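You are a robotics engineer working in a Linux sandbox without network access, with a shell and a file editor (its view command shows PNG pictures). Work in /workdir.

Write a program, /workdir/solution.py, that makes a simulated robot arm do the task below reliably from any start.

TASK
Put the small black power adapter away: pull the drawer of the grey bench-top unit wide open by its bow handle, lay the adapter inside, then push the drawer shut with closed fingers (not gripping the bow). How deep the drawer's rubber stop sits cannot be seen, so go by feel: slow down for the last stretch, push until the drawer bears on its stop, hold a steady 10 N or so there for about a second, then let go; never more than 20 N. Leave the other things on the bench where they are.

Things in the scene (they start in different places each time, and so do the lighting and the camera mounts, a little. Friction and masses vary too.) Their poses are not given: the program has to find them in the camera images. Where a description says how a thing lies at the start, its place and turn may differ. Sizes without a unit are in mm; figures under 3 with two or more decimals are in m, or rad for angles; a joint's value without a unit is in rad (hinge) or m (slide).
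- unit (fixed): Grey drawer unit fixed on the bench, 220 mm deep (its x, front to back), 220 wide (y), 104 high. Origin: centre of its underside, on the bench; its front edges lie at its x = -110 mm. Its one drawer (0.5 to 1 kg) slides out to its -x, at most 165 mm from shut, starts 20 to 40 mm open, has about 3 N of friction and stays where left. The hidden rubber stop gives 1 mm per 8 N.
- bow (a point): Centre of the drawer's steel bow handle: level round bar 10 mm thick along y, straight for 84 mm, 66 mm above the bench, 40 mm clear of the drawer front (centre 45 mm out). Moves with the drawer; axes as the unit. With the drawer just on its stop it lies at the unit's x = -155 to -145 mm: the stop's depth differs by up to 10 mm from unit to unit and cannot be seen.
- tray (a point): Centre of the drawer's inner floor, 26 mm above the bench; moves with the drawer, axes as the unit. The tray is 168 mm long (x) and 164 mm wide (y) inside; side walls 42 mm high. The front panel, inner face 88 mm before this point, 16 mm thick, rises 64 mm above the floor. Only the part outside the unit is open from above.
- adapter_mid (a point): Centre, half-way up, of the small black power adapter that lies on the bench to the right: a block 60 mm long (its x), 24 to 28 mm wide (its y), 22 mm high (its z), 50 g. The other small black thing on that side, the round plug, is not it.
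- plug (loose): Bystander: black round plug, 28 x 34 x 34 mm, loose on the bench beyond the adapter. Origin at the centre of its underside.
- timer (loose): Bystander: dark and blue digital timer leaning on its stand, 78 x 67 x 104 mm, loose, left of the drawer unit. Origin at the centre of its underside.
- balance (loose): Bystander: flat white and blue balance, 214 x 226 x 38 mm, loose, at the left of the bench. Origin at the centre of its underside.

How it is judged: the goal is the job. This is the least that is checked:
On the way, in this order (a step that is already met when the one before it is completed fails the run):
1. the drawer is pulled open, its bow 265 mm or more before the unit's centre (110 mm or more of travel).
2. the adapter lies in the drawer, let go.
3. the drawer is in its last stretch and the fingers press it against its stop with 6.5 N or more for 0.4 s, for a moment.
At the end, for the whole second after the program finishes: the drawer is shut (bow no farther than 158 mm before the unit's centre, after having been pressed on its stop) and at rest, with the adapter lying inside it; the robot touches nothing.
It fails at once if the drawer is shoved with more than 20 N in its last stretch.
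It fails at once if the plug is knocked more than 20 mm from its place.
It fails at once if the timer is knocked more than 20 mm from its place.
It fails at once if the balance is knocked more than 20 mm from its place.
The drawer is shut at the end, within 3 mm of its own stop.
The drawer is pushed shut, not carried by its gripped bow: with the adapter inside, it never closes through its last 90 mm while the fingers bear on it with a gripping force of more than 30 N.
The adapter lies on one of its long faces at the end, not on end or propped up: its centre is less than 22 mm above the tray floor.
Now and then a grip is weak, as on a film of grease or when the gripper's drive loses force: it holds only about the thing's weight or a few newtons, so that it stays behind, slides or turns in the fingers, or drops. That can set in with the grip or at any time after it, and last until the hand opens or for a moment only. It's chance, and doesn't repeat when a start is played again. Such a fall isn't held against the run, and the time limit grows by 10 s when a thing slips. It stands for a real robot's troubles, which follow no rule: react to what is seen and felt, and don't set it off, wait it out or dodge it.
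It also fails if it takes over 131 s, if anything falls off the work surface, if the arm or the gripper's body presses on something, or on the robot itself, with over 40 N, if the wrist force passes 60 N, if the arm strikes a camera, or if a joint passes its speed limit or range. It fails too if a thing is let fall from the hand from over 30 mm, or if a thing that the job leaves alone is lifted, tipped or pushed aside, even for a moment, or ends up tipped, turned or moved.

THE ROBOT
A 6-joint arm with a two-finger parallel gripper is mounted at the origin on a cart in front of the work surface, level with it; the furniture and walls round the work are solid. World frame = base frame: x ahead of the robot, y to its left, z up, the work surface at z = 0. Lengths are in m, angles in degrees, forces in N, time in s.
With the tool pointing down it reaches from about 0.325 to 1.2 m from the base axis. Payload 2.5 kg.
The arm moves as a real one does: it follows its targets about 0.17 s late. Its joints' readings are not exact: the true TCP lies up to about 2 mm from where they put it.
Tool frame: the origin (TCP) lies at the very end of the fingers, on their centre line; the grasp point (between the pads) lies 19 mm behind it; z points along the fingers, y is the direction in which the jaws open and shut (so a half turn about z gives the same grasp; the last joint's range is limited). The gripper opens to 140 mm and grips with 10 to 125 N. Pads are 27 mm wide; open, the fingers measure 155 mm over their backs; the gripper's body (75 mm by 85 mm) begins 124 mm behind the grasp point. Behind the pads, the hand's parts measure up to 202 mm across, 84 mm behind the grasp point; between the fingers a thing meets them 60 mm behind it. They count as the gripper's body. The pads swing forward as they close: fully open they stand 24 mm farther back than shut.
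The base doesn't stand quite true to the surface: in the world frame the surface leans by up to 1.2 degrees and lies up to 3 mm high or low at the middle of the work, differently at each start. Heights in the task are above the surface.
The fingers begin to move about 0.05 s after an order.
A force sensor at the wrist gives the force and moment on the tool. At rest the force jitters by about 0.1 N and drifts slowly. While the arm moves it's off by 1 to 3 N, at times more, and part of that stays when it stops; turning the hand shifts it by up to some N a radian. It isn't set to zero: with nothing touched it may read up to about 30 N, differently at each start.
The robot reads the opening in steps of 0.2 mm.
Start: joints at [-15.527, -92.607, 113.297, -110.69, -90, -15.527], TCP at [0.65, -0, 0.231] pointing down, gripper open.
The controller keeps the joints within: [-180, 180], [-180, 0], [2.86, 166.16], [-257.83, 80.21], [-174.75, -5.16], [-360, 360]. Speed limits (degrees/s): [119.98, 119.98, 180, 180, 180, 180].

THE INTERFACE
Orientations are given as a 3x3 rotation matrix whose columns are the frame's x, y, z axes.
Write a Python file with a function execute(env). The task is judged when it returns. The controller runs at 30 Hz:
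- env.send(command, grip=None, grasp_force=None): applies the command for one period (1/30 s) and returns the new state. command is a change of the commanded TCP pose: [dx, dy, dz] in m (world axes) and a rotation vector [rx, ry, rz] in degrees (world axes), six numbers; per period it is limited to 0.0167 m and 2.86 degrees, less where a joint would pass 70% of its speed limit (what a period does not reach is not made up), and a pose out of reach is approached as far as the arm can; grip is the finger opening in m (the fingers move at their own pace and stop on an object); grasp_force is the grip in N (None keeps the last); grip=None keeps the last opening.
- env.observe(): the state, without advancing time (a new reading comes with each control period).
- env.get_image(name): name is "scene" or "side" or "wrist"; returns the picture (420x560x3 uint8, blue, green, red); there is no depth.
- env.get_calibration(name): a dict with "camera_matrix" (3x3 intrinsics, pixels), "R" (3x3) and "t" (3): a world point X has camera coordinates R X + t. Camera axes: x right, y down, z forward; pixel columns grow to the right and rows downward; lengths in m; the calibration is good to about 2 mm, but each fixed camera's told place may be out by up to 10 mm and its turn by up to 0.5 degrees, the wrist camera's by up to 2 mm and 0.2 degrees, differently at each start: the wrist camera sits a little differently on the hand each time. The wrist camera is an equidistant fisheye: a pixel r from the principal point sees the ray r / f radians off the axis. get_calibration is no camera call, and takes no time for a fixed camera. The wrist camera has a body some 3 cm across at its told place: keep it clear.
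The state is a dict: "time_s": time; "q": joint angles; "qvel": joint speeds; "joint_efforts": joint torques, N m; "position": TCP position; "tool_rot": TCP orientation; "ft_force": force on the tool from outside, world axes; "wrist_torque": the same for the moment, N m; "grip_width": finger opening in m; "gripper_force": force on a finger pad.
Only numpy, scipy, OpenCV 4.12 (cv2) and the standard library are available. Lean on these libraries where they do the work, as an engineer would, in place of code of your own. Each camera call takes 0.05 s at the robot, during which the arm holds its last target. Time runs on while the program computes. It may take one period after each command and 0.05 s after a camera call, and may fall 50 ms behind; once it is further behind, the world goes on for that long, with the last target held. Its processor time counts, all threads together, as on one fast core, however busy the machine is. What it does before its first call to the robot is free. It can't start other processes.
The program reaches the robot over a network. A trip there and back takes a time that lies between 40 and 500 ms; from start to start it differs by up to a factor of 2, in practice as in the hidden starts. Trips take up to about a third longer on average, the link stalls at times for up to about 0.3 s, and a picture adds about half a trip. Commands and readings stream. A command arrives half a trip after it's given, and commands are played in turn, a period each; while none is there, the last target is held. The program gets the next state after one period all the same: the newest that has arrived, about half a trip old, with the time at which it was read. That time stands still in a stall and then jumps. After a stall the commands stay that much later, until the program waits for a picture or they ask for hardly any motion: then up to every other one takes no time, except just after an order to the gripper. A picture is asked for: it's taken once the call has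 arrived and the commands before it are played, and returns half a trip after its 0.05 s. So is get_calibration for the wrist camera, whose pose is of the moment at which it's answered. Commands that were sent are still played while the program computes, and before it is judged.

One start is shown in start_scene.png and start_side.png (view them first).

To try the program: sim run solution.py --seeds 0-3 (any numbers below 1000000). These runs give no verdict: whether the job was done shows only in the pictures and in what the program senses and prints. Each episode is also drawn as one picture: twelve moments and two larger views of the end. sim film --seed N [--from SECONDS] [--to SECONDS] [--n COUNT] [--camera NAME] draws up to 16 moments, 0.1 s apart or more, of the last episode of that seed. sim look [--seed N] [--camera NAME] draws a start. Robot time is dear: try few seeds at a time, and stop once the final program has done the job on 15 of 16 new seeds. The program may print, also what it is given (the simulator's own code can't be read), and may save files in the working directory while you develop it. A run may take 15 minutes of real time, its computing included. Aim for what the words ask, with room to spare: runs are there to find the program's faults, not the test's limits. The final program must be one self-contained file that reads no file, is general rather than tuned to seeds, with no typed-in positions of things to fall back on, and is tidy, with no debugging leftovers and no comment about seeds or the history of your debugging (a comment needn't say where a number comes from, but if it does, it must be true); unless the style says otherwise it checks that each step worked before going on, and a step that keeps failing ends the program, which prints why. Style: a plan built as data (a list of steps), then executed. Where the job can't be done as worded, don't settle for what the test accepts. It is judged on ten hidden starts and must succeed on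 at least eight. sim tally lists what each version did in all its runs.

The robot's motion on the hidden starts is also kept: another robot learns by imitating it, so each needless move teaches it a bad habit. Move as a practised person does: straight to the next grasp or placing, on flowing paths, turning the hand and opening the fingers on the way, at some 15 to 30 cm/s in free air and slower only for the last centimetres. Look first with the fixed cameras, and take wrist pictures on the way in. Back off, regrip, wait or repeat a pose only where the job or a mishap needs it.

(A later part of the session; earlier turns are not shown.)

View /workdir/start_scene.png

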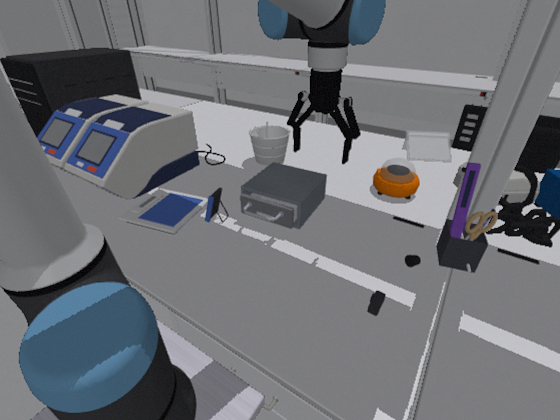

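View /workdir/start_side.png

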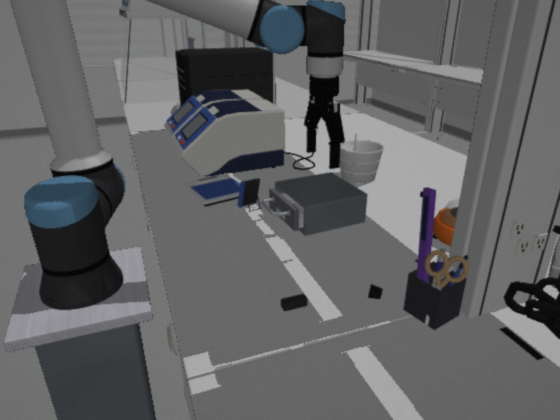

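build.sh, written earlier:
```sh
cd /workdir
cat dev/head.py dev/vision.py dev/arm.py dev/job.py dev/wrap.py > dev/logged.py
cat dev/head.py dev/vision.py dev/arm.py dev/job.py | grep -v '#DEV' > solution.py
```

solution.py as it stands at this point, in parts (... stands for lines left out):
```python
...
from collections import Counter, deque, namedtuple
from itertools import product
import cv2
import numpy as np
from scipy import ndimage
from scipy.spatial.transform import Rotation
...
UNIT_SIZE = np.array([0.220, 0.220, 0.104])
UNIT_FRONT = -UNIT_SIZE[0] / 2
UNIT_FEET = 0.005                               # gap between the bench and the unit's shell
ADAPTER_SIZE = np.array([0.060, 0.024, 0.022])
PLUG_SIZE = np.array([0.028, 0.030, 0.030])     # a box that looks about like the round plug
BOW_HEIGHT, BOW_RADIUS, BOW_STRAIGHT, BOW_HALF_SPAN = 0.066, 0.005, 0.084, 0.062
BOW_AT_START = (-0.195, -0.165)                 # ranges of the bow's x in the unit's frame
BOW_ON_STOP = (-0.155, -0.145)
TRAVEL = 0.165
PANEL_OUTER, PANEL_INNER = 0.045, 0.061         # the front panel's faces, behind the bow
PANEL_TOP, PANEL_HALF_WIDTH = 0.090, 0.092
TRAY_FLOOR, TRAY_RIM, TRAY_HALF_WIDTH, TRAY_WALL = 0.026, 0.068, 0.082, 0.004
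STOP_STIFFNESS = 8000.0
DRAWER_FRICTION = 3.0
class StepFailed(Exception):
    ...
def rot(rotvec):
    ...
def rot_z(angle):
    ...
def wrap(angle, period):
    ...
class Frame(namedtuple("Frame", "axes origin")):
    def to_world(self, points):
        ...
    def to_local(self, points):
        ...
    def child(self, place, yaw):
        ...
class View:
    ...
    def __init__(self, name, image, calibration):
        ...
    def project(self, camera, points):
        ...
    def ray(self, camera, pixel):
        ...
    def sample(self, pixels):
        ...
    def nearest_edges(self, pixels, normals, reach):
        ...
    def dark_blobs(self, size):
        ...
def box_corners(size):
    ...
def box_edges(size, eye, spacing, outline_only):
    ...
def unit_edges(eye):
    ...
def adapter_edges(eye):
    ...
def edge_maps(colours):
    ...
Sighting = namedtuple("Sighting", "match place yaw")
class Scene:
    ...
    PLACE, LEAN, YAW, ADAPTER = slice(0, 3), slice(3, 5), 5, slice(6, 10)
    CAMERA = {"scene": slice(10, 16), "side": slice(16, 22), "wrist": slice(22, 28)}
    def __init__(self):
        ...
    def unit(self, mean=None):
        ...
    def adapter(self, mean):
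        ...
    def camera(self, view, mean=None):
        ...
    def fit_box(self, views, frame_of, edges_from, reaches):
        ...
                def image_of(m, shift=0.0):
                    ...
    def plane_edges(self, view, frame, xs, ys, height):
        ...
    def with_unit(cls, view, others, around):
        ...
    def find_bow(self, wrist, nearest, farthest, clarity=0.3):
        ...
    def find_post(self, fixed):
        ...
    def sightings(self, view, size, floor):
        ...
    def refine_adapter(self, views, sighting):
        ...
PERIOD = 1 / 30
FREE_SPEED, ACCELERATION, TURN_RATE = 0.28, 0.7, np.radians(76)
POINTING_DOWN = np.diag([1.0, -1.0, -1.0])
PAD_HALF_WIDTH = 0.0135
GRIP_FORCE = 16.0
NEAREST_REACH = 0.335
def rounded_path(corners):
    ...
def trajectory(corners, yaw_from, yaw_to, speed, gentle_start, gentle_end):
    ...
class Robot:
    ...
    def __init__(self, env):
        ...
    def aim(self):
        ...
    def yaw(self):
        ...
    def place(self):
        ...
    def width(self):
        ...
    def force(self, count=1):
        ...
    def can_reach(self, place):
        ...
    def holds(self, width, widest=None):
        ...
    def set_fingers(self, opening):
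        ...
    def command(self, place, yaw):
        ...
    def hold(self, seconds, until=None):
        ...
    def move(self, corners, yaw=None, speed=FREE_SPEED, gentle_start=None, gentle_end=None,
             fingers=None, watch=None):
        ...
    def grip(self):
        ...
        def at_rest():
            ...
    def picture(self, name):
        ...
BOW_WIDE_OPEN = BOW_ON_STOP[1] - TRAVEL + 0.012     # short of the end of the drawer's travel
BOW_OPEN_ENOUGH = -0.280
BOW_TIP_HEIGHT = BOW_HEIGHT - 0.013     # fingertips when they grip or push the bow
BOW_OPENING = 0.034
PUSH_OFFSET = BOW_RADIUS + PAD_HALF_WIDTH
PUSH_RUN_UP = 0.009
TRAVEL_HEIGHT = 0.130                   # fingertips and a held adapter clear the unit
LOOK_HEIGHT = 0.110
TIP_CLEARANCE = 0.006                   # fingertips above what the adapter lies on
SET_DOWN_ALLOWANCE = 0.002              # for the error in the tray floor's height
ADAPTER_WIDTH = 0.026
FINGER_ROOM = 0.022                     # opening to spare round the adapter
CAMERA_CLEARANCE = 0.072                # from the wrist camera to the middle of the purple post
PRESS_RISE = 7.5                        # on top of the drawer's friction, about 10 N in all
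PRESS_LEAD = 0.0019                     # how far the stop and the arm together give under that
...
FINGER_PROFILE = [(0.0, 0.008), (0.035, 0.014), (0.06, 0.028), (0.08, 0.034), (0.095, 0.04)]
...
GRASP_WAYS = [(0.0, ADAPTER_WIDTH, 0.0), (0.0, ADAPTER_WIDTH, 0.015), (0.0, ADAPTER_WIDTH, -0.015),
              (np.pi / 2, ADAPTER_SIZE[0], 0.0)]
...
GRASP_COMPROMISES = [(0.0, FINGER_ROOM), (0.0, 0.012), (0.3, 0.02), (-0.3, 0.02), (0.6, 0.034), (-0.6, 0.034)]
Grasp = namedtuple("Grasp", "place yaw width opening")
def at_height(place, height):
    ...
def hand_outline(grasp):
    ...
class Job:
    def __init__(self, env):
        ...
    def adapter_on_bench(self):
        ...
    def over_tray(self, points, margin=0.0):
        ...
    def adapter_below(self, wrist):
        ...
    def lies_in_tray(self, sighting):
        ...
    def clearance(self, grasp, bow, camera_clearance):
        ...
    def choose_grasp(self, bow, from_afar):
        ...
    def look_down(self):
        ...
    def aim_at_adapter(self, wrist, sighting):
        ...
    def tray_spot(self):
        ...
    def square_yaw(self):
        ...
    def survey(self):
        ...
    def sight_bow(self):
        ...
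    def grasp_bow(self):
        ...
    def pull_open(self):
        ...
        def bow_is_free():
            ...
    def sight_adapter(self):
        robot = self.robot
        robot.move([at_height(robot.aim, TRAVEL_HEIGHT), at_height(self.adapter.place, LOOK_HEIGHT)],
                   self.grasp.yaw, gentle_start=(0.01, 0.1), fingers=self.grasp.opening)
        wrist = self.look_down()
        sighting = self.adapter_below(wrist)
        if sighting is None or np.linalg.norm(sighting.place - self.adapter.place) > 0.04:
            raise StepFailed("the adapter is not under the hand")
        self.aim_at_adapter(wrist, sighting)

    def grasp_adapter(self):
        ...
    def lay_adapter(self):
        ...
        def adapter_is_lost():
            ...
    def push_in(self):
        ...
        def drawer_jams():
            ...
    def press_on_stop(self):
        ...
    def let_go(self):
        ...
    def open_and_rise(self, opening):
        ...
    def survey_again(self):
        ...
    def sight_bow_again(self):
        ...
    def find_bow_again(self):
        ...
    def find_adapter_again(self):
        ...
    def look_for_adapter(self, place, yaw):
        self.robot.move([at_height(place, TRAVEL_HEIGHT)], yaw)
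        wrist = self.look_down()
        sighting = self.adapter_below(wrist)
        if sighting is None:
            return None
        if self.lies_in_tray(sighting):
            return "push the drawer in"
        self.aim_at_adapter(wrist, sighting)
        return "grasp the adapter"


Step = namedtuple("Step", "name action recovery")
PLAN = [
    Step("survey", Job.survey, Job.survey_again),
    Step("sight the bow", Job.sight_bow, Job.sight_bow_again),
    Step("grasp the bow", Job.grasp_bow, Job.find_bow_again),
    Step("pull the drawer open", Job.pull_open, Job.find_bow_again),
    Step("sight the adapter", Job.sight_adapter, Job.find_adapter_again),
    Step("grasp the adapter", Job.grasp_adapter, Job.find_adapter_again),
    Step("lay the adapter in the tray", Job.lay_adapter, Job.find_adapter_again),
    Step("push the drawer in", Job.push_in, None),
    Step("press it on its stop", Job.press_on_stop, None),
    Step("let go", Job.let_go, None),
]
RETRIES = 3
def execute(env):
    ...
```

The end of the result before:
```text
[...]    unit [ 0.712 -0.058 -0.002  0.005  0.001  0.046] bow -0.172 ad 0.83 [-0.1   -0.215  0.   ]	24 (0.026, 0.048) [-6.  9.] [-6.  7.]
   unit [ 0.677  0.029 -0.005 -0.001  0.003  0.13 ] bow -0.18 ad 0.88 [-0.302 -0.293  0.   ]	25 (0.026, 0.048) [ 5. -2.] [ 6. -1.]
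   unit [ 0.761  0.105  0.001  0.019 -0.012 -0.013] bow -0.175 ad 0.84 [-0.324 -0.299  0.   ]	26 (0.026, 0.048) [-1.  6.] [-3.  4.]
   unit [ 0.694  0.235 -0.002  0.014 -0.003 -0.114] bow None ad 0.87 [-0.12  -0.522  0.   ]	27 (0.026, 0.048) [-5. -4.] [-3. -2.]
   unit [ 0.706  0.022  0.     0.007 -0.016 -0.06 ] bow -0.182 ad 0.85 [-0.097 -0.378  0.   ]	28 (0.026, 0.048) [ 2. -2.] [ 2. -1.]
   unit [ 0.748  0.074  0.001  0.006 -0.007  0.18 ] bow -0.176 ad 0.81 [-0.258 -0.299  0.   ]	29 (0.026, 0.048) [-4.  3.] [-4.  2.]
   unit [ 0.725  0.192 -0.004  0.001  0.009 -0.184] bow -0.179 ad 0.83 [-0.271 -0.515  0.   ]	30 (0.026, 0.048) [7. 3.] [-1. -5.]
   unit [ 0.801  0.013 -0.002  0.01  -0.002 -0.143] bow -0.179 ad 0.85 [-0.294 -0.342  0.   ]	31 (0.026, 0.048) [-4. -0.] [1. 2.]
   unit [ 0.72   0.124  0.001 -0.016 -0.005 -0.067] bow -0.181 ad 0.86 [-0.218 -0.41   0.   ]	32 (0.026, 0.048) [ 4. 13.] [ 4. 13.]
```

```bash
cd /workdir; for s in $(seq 100 119); do echo $s $(sim look --seed $s --camera wrist | awk '{print $2}'); done > /tmp/looks; S=$(python3 - <<'E'
import pickle,cv2,numpy as np
L=[l.split() for l in open('/tmp/looks')]
print(','.join(min(L,key=lambda l:np.abs(cv2.imread(l[1]).astype(float)-pickle.load(open(f'data/s{i}.pkl','rb'))['wrist'][0]).std())[0] for i in (19,20,27)))
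E
); echo $S; sim run dev/logged.py --seeds $S,1008,1014 | grep -Ev '^ +[0-9.]+ (grasp|pull|lay|push|survey|press)'
```

```text
104,114,118
seed 104: ran (27.18 s, 0.47 s of it while the program computed)
  peaks (forces smoothed over 0.04 s; joint_speed as a share of its limit): {'wrist_N': 11.69, 'joint_speed': 0.44}
  printed:
       unit [ 0.7419  0.1458 -0.0038  0.0069  0.0087 -0.1484] bow None ad 0.85 [-0.0571 -0.4483  0.    ]
    1.4 sight the bow
       unit [ 0.742   0.1455 -0.0032  0.0005  0.0104 -0.148 ] bow -0.185 0.68924147
       bow -0.2975 -0.298
    7.5 sight the adapter
       below [(0.82, array([-0.056 , -0.4497,  0.    ]))]
       plug None
       aim [-0.0566 -0.449  -0.0002] [0.75 1.   1.  ] [ 0.6208 -0.2901 -0.0049] 178 0.026
       width 0.026793
       below [(0.85, array([-0.1735,  0.0005,  0.026 ]))]
       stop -0.1493 [-10.1  -0.6   4.3] slide 3.0
    24.7 let go
    The adapter is in the drawer and the drawer is shut.
    log 44707
seed 114: ran (24.62 s, 0.33 s of it while the program computed)
  peaks (forces smoothed over 0.04 s; joint_speed as a share of its limit): {'wrist_N': 12.41, 'joint_speed': 0.56}
  printed:
       unit [ 0.7619 -0.0881 -0.0006 -0.0059 -0.0077  0.0828] bow -0.187 ad 0.83 [-0.239  -0.1191  0.    ]
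    1.7 sight the bow
       bow -0.2975 -0.298
    6.2 sight the adapter
       below [(0.87, array([-0.2498, -0.1284,  0.    ]))]
       plug None
       aim [-0.2471 -0.1289  0.0001] [0.75 0.56 0.5 ] [ 0.5253 -0.2382 -0.0009] 70 0.026
       width 0.027022
       below [(0.85, array([-0.1738, -0.0011,  0.026 ]))]
       stop -0.1466 [-10.9  -0.7   4.9] slide 3.1
    22.1 let go
    The adapter is in the drawer and the drawer is shut.
    log 93486
seed 118: ran (35.3 s, 0.56 s of it while the program computed)
  peaks (forces smoothed over 0.04 s; joint_speed as a share of its limit): {'wrist_N': 11.57, 'joint_speed': 0.46}
  printed:
       unit [ 0.6941  0.2354 -0.0019  0.013  -0.0019 -0.1142] bow None ad 0.86 [-0.1201 -0.5223  0.    ]
    1.9 sight the bow
       unit [ 0.6942  0.235  -0.0019  0.0106 -0.0028 -0.114 ] bow -0.179 0.83542717
       bow -0.2973 -0.298
    8.9 sight the adapter
       below [(0.86, array([-0.1198, -0.5207,  0.    ]))]
       plug [ 0.017 -0.574  0.   ]
       aim [-0.1205 -0.5218 -0.0001] [0.92 1.   1.  ] [ 0.5152 -0.2687 -0.01  ] -26 0.026
       width 0.027022
    Step 'lay the adapter in the tray' failed: the adapter slipped from the fingers.
       below [(0.84, array([-0.1197, -0.5207,  0.    ]))]
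       plug [ 0.017  -0.5743  0.    ]
       aim [-0.1208 -0.5214 -0.0001] [1.] [ 0.5149 -0.2679 -0.0108] -25 0.026
       width 0.027022
       below [(0.83, array([-0.1717,  0.0005,  0.026 ]))]
       stop -0.1479 [-9.8 -0.2  4.4] slide 3.0
    32.7 let go
    The adapter is in the drawer and the drawer is shut.
    log 75792
seed 1008: ran (29.02 s, 0.31 s of it while the program computed)
  peaks (forces smoothed over 0.04 s; joint_speed as a share of its limit): {'wrist_N': 12.16, 'joint_speed': 0.37}
  printed:
       unit [ 0.6443  0.2138  0.0029  0.0138 -0.0082  0.1977] bow -0.171 ad 0.82 [-0.288  -0.4058  0.    ]
    1.9 sight the bow
       bow -0.2976 -0.298
    6.8 sight the adapter
       below [(0.83, array([-0.2834, -0.4046,  0.    ]))]
       plug None
       aim [-0.2851 -0.4058 -0.0002] [0.9 1.  1. ] [ 0.4458 -0.2391 -0.0071] 29 0.026
       width 0.027022
       below [(0.84, array([-0.1718,  0.0001,  0.026 ]))]
       stop -0.1445 [-10.3  -0.7   4.9] slide 3.1
    26.4 let go
    The adapter is in the drawer and the drawer is shut.
    log 26745
seed 1014: ran (25.19 s, 0.29 s of it while the program computed)
  peaks (forces smoothed over 0.04 s; joint_speed as a share of its limit): {'wrist_N': 12.37, 'joint_speed': 0.4}
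  printed:
       unit [ 0.7223 -0.0087 -0.002  -0.0045 -0.0069  0.1988] bow -0.182 ad 0.85 [-0.2898 -0.1132  0.    ]
    1.9 sight the bow
       bow -0.2975 -0.298
    6.3 sight the adapter
       below [(0.83, array([-0.2891, -0.1135,  0.    ]))]
       plug None
       aim [-0.2897 -0.113  -0.0001] [0.96 1.   1.  ] [ 0.4601 -0.176  -0.0039] -83 0.026
       width 0.031831
       below [(0.87, array([-0.1877, -0.0027,  0.026 ]))]
       stop -0.1471 [-11.1  -0.6   4.8] slide 3.1
    22.6 let go
    The adapter is in the drawer and the drawer is shut.
    log 71932
seed 104 drawn, picture: /workdir/pics/film_74_104.png
seed 114 drawn, picture: /workdir/pics/film_74_114.png
seed 118 drawn, picture: /workdir/pics/film_74_118.png
seed 1008 drawn, picture: /workdir/pics/film_74_1008.png
seed 1014 drawn, picture: /workdir/pics/film_74_1014.png
5 run
```

```bash
cd /workdir; cp $(sim film --seed 114 --from 4.5 --to 8.5 --n 6 --camera side | awk '/picture/{print $NF}') pics/z.png
```

View /workdir/pics/z.png

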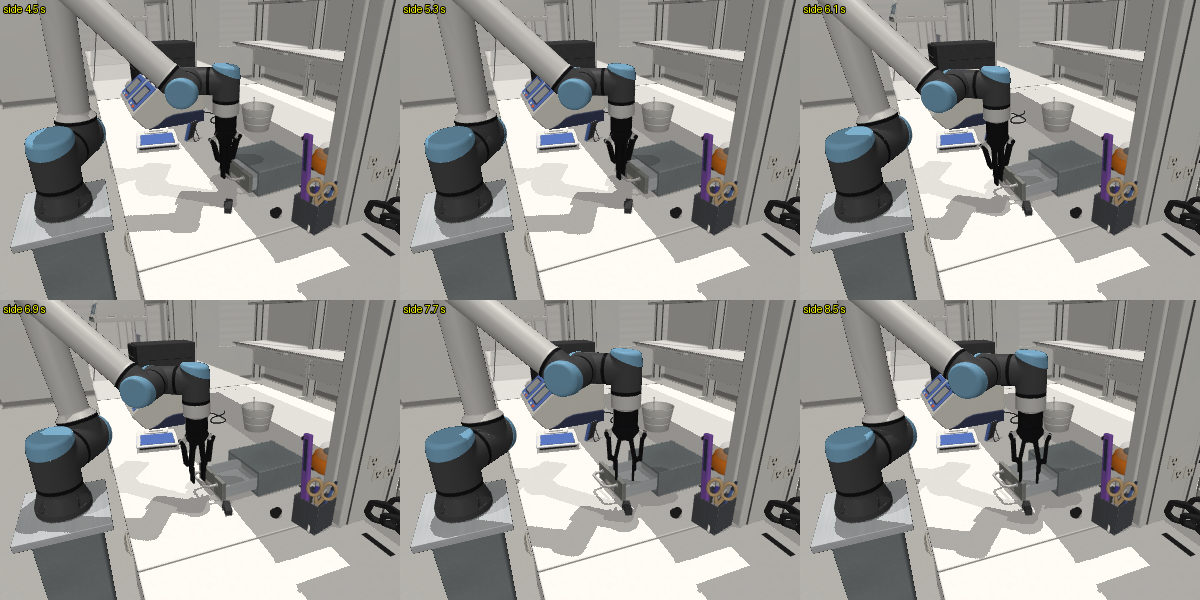

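```bash
cd /workdir; python3 - <<'E'
s=open('dev/job.py').read()
old='''        if sighting is None or np.linalg.norm(sighting.place - self.adapter.place) > 0.04:
            raise StepFailed("the adapter is not under the hand")
'''
assert old in s
s=s.replace(old,'''        if sighting is None:
            raise StepFailed("the adapter is not under the hand")
        if np.linalg.norm(sighting.place - self.adapter.place) > 0.008:
            self.fixed_views = []       # the opening drawer may have nudged it
''')
open('dev/job.py','w').write(s)
E
sh dev/build.sh; grep -nE "DEV|seed|pickle|\.guess|\.hits|\.bs|\.wh\b|print\(" solution.py; sim run solution.py --seeds 2000-2015 | grep -v printed:
python3 - <<'E'
import cv2,glob,numpy as np
ims=[cv2.imread(glob.glob(f'pics/film_*_{s}.png')[0]) for s in range(2000,2016)]
T=[cv2.resize(np.hstack([cv2.resize(i[60:190,40:270],(600,450)),i[675:,600:]]),(960,300),interpolation=cv2.INTER_AREA) for i in ims]
cv2.imwrite('pics/z.png',np.vstack([np.hstack([cv2.resize(i[675:],(900,338),interpolation=cv2.INTER_AREA)[:280] for i in ims[r*2:r*2+2]]) for r in range(8)]))
E
```

View /workdir/pics/z.png

```text
845:            print(f"Step '{step.name}' failed: {trouble}.")
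852:            print(f"Giving up: {trouble}.")
854:    print("The adapter is in the drawer and the drawer is shut.")
seed 2000: ran (25.68 s, 0.28 s of it while the program computed)
  peaks (forces smoothed over 0.04 s; joint_speed as a share of its limit): {'wrist_N': 12.01, 'joint_speed': 0.43}
    The adapter is in the drawer and the drawer is shut.
seed 2001: ran (24.78 s, 0.28 s of it while the program computed)
  peaks (forces smoothed over 0.04 s; joint_speed as a share of its limit): {'wrist_N': 12.18, 'joint_speed': 0.37}
    The adapter is in the drawer and the drawer is shut.
seed 2002: ran (28.45 s, 0.24 s of it while the program computed)
  peaks (forces smoothed over 0.04 s; joint_speed as a share of its limit): {'wrist_N': 11.61, 'joint_speed': 0.48}
    The adapter is in the drawer and the drawer is shut.
seed 2003: ran (26.96 s, 0.29 s of it while the program computed)
  peaks (forces smoothed over 0.04 s; joint_speed as a share of its limit): {'wrist_N': 20.84, 'joint_speed': 0.41}
    The adapter is in the drawer and the drawer is shut.
seed 2004: ran (23.81 s, 0.27 s of it while the program computed)
  peaks (forces smoothed over 0.04 s; joint_speed as a share of its limit): {'wrist_N': 12.27, 'joint_speed': 0.42}
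    The adapter is in the drawer and the drawer is shut.
seed 2005: ran (21.63 s, 0.28 s of it while the program computed)
  peaks (forces smoothed over 0.04 s; joint_speed as a share of its limit): {'wrist_N': 13.01, 'joint_speed': 0.49}
    The adapter is in the drawer and the drawer is shut.
seed 2006: ran (26.18 s, 0.31 s of it while the program computed)
  peaks (forces smoothed over 0.04 s; joint_speed as a share of its limit): {'wrist_N': 11.64, 'joint_speed': 0.47}
    The adapter is in the drawer and the drawer is shut.
seed 2007: ran (26.27 s, 0.27 s of it while the program computed)
  peaks (forces smoothed over 0.04 s; joint_speed as a share of its limit): {'wrist_N': 12.09, 'joint_speed': 0.39}
    The adapter is in the drawer and the drawer is shut.
seed 2008: ran (25.66 s, 0.27 s of it while the program computed)
  peaks (forces smoothed over 0.04 s; joint_speed as a share of its limit): {'wrist_N': 11.35, 'joint_speed': 0.35}
    The adapter is in the drawer and the drawer is shut.
seed 2009: ran (27.51 s, 0.42 s of it while the program computed)
  peaks (forces smoothed over 0.04 s; joint_speed as a share of its limit): {'wrist_N': 11.44, 'joint_speed': 0.45}
    The adapter is in the drawer and the drawer is shut.
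seed 2010: ran (26.65 s, 0.27 s of it while the program computed)
  peaks (forces smoothed over 0.04 s; joint_speed as a share of its limit): {'wrist_N': 12.16, 'joint_speed': 0.41}
    The adapter is in the drawer and the drawer is shut.
seed 2011: ran (26.97 s, 0.3 s of it while the program computed)
  peaks (forces smoothed over 0.04 s; joint_speed as a share of its limit): {'wrist_N': 12.01, 'joint_speed': 0.43}
    The adapter is in the drawer and the drawer is shut.
seed 2012: ran (24.2 s, 0.23 s of it while the program computed)
  peaks (forces smoothed over 0.04 s; joint_speed as a share of its limit): {'wrist_N': 12.24, 'joint_speed': 0.51}
    The adapter is in the drawer and the drawer is shut.
seed 2013: ran (25.52 s, 0.29 s of it while the program computed)
  peaks (forces smoothed over 0.04 s; joint_speed as a share of its limit): {'wrist_N': 12.84, 'joint_speed': 0.4}
    The adapter is in the drawer and the drawer is shut.
seed 2014: ran (26.67 s, 0.27 s of it while the program computed)
  peaks (forces smoothed over 0.04 s; joint_speed as a share of its limit): {'wrist_N': 11.88, 'joint_speed': 0.46}
    The adapter is in the drawer and the drawer is shut.
seed 2015: ran (24.52 s, 0.24 s of it while the program computed)
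  peaks (forces smoothed over 0.04 s; joint_speed as a share of its limit): {'wrist_N': 12.33, 'joint_speed': 0.41}
    The adapter is in the drawer and the drawer is shut.
seed 2000 drawn, picture: /workdir/pics/film_90_2000.png
seed 2001 drawn, picture: /workdir/pics/film_90_2001.png
seed 2002 drawn, picture: /workdir/pics/film_90_2002.png
seed 2003 drawn, picture: /workdir/pics/film_90_2003.png
seed 2004 drawn, picture: /workdir/pics/film_90_2004.png
seed 2005 drawn, picture: /workdir/pics/film_90_2005.png
seed 2006 drawn, picture: /workdir/pics/film_90_2006.png
seed 2007 drawn, picture: /workdir/pics/film_90_2007.png
seed 2008 drawn, picture: /workdir/pics/film_90_2008.png
seed 2009 drawn, picture: /workdir/pics/film_90_2009.png
seed 2010 drawn, picture: /workdir/pics/film_90_2010.png
seed 2011 drawn, picture: /workdir/pics/film_90_2011.png
seed 2012 drawn, picture: /workdir/pics/film_90_2012.png
seed 2013 drawn, picture: /workdir/pics/film_90_2013.png
seed 2014 drawn, picture: /workdir/pics/film_90_2014.png
seed 2015 drawn, picture: /workdir/pics/film_90_2015.png
16 run
```

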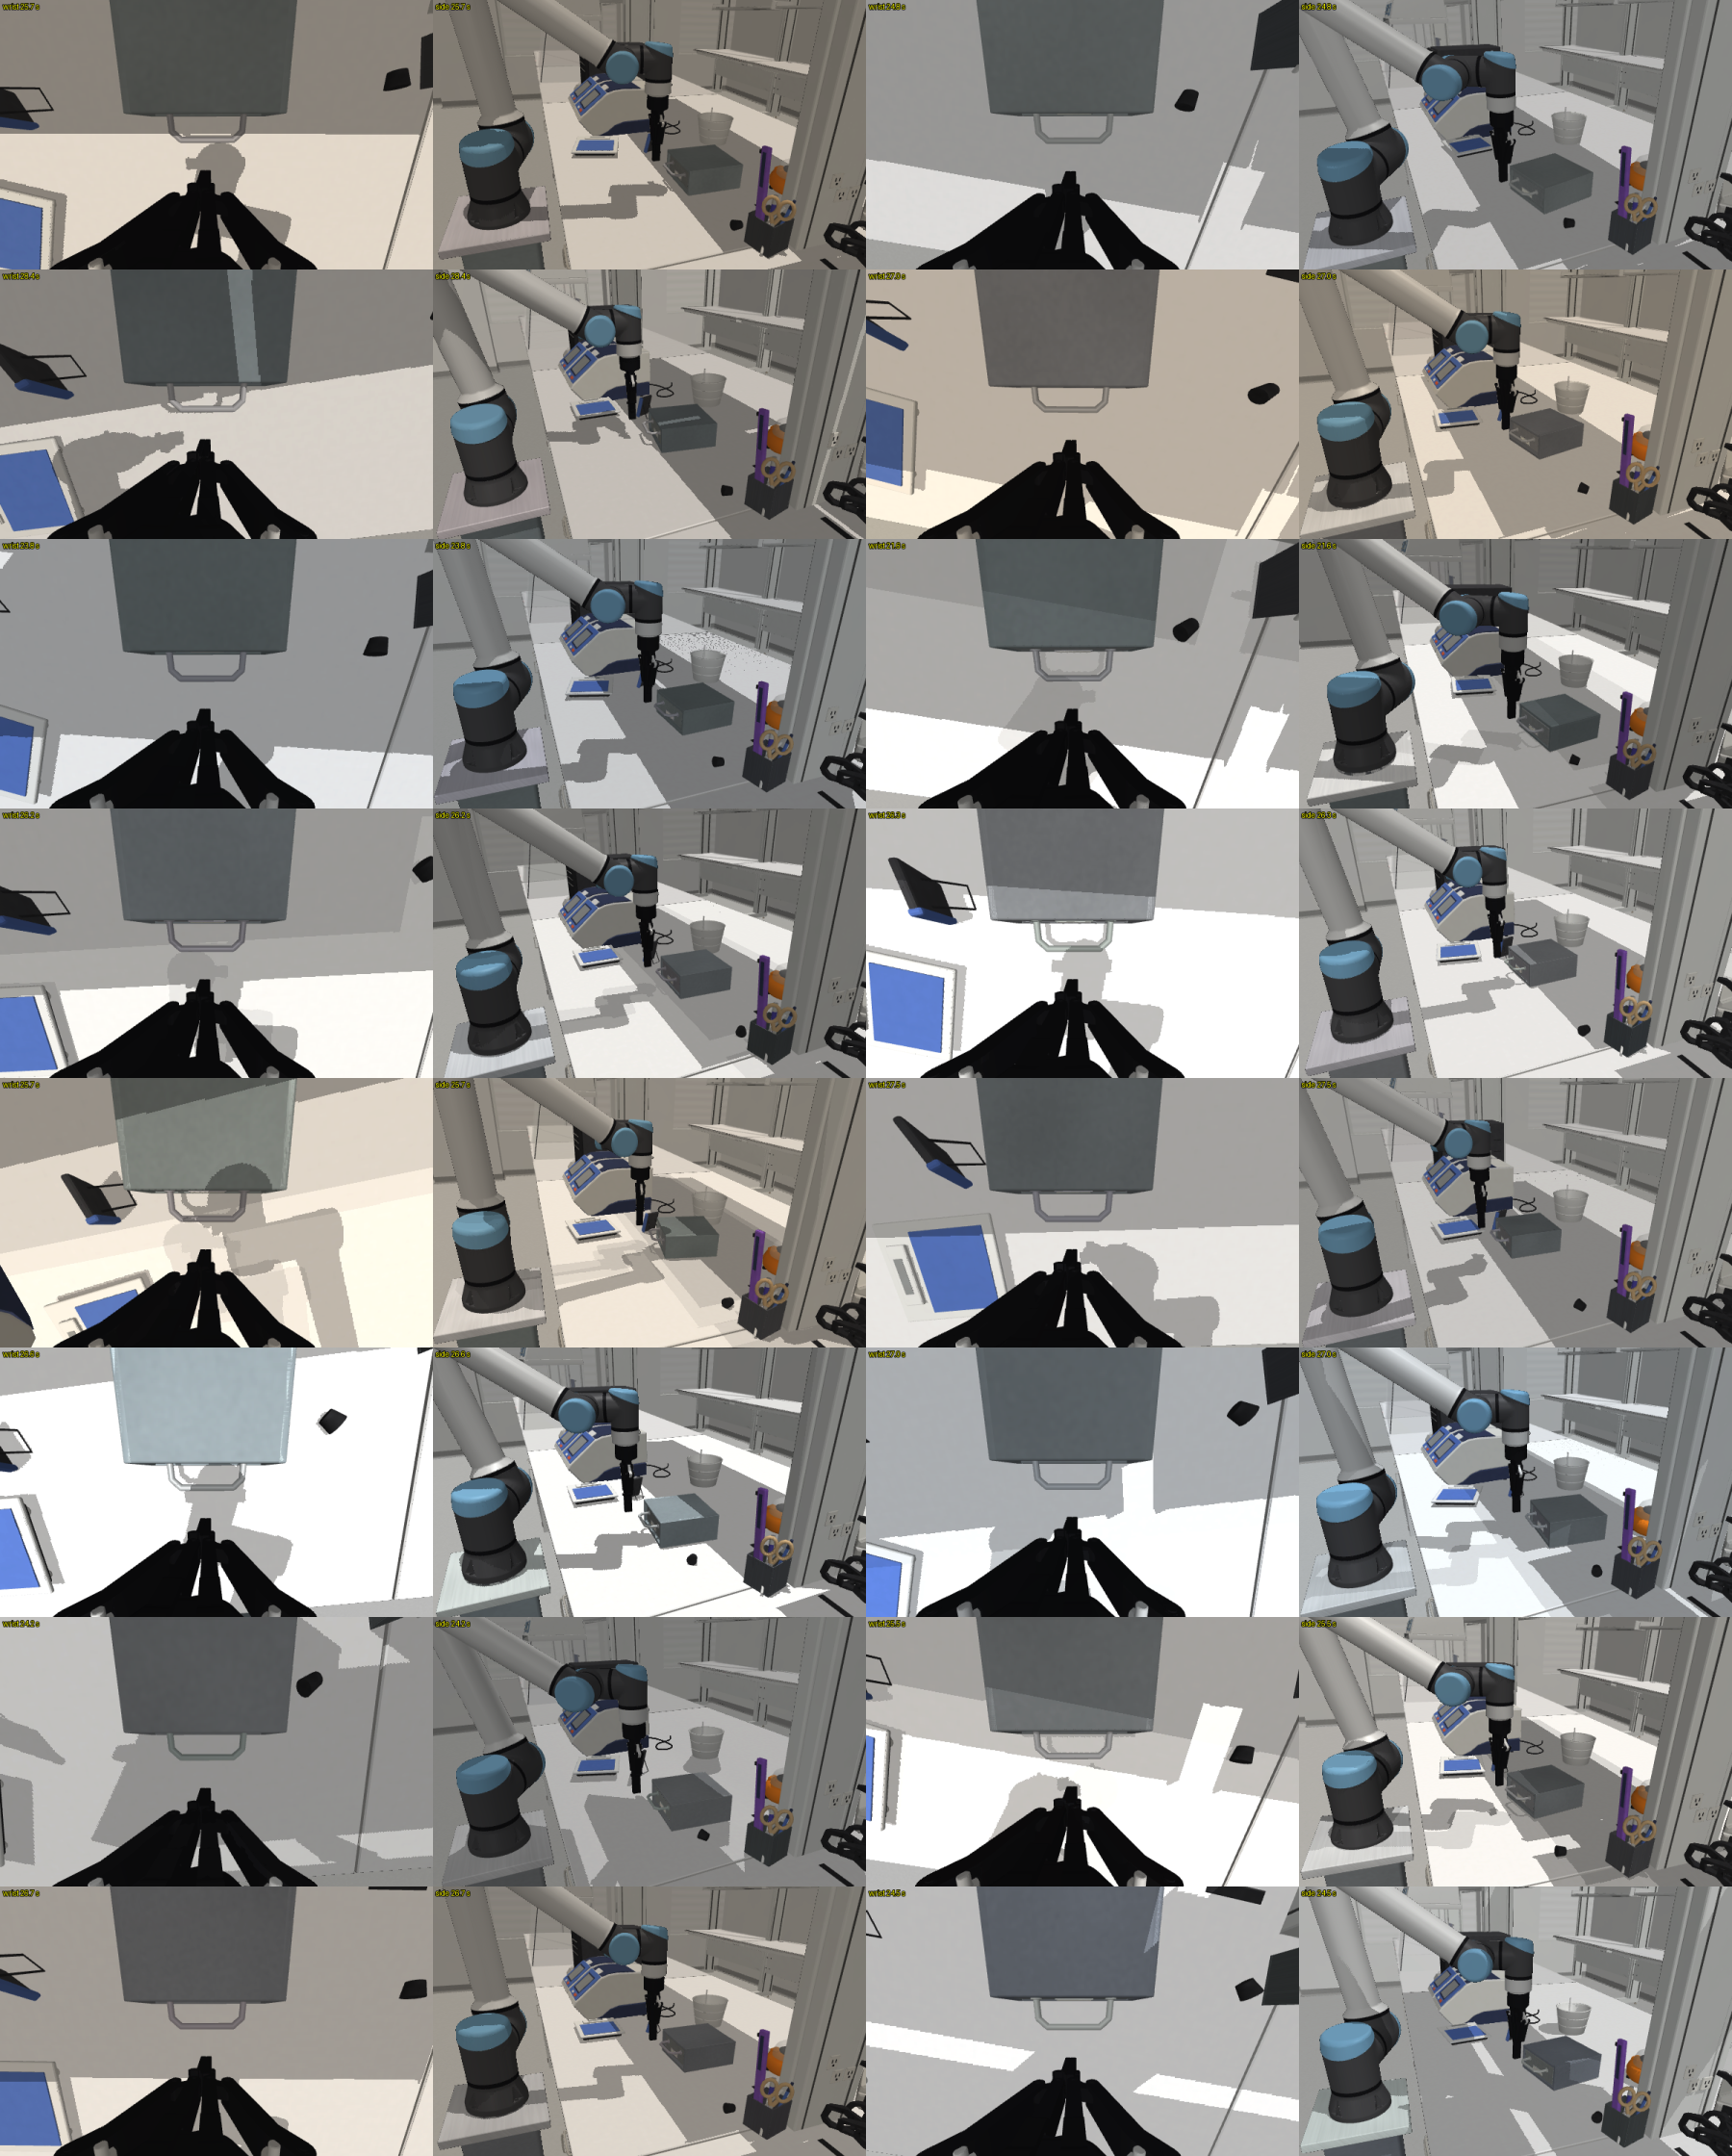

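```bash
cd /workdir; for s in 2008 1008; do cp $(sim film --seed $s --from 0 --to 24 --n 4 --camera scene | awk '/picture/{print $NF}') pics/f$s.png; done; sim run dev/logged.py --seeds 2003 | tee /tmp/o | grep -E 'peaks|^ +[0-9.]+ '; python3 - $(grep ' log ' /tmp/o | awk '{print $2}') <<'E'
import pickle,numpy as np,cv2,sys
np.set_printoptions(precision=1,suppress=True,linewidth=200)
L=pickle.load(open(f'data/run_{sys.argv[1]}.pkl','rb'))['log'];F=np.linalg.norm(L[:,8:11],axis=1);k=F.argmax();print(L[k-3:k+3]);print('push max',F[L[:,11]<1].max())
a=[cv2.imread(f'pics/f{s}.png') for s in (2008,1008)];print(a[0].shape)
cv2.imwrite('pics/z.png',np.vstack(a))
E
```

View /workdir/pics/z.png

```text
  peaks (forces smoothed over 0.04 s; joint_speed as a share of its limit): {'wrist_N': 20.23, 'joint_speed': 0.41}
    0.0 survey
    1.6 sight the bow
    1.6 grasp the bow
    4.6 pull the drawer open
    6.3 sight the adapter
    8.9 grasp the adapter
    10.8 lay the adapter in the tray
    14.4 push the drawer in
    18.1 press it on its stop
    24.4 let go
[[  10.9 -325.7 -309.5    6.6   64.  -324.3 -311.2    7.6    7.     0.2   18.8   27.3   23.    -1. ]
 [  10.9 -325.7 -309.5    7.3   64.  -324.3 -311.1    7.6    6.9    0.3   18.8   27.3   23.    -1. ]
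 [  10.9 -325.7 -309.5    8.6   64.  -324.3 -311.1    7.6    6.9    0.4   18.9   27.3   23.    -1. ]
 [  11.  -325.7 -309.5   10.5   64.  -324.3 -311.1    7.6    6.9    0.5   19.    27.3   23.    -1. ]
 [  11.  -325.7 -309.5   13.    64.  -324.3 -311.2    7.6    7.     0.4   18.9   27.3   23.1   -1. ]
 [  11.  -325.7 -309.5   16.4   64.  -324.3 -311.1    7.6    6.8    0.4   19.    27.3   23.1   -1. ]]
push max 12.911598621106316
(900, 1200, 3)
```

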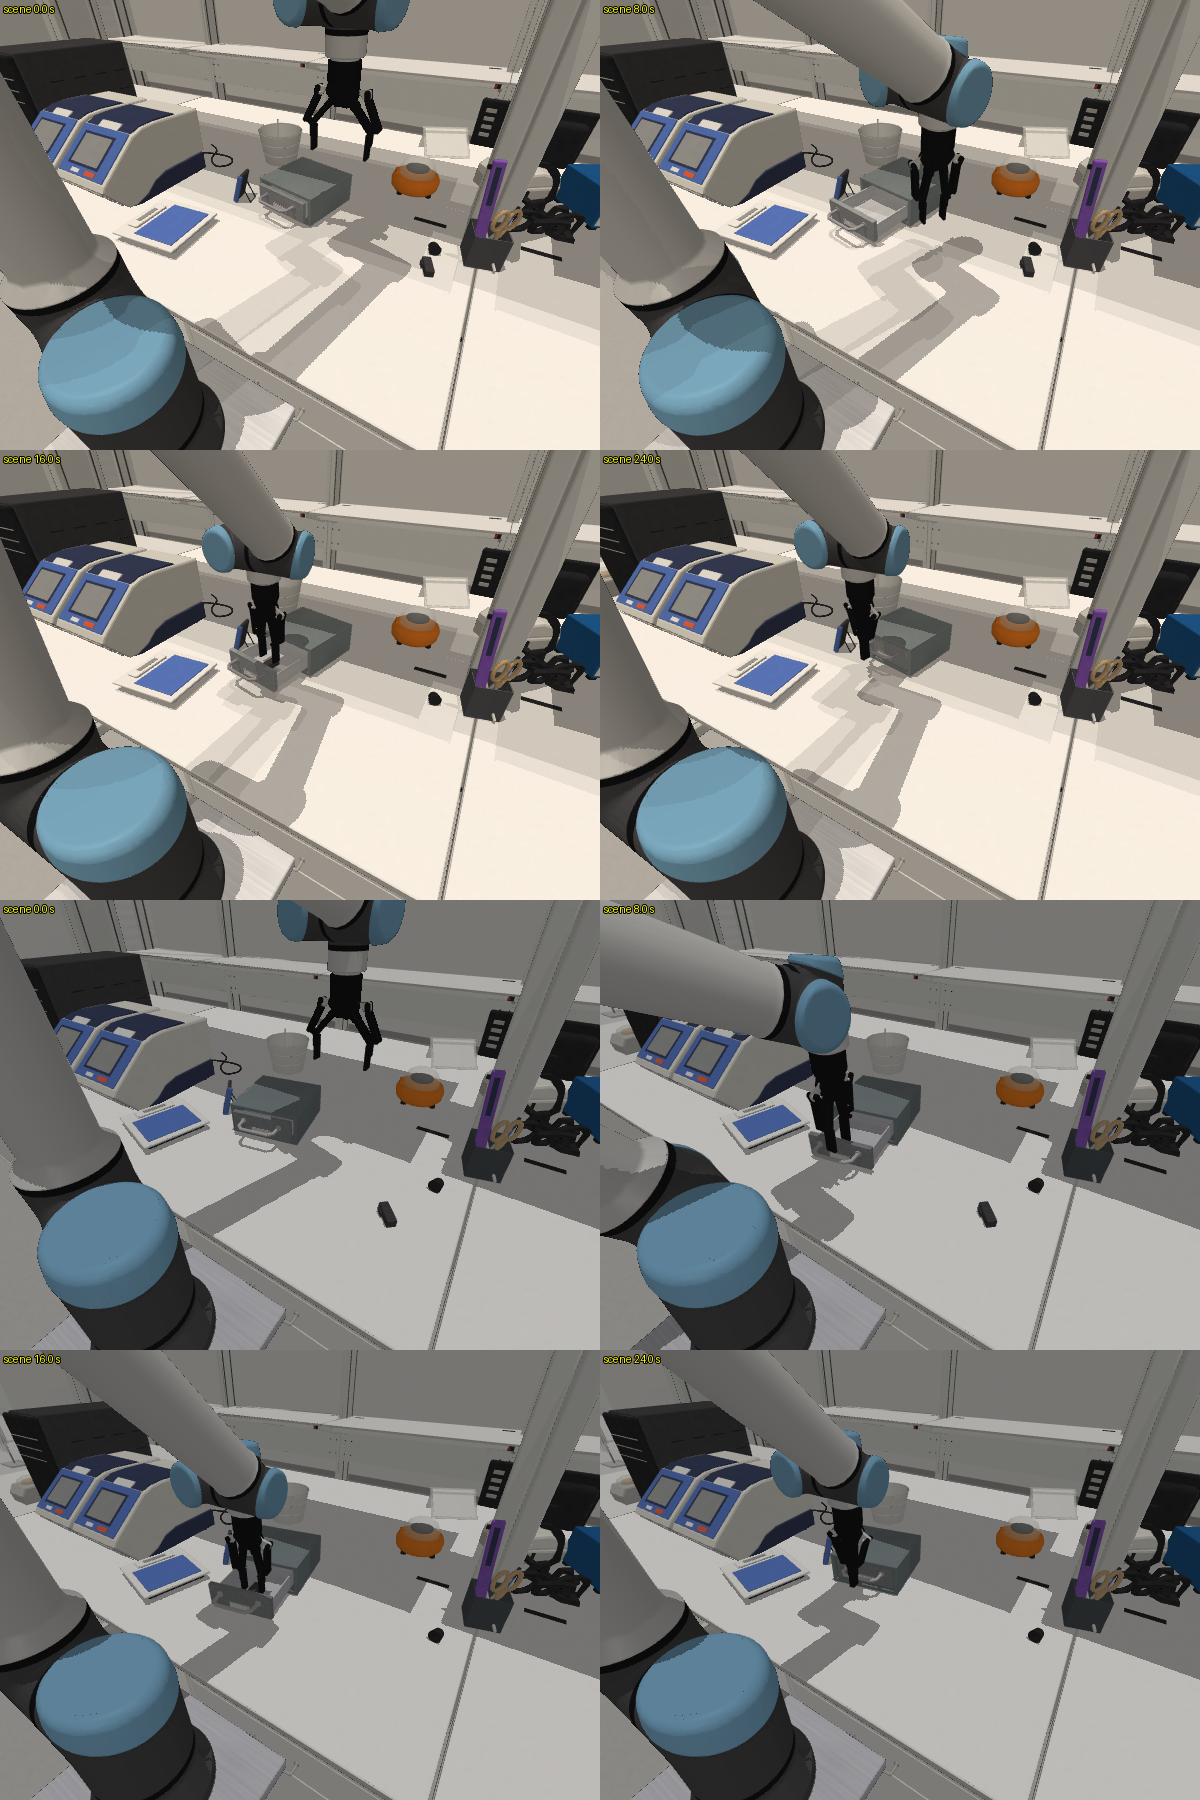

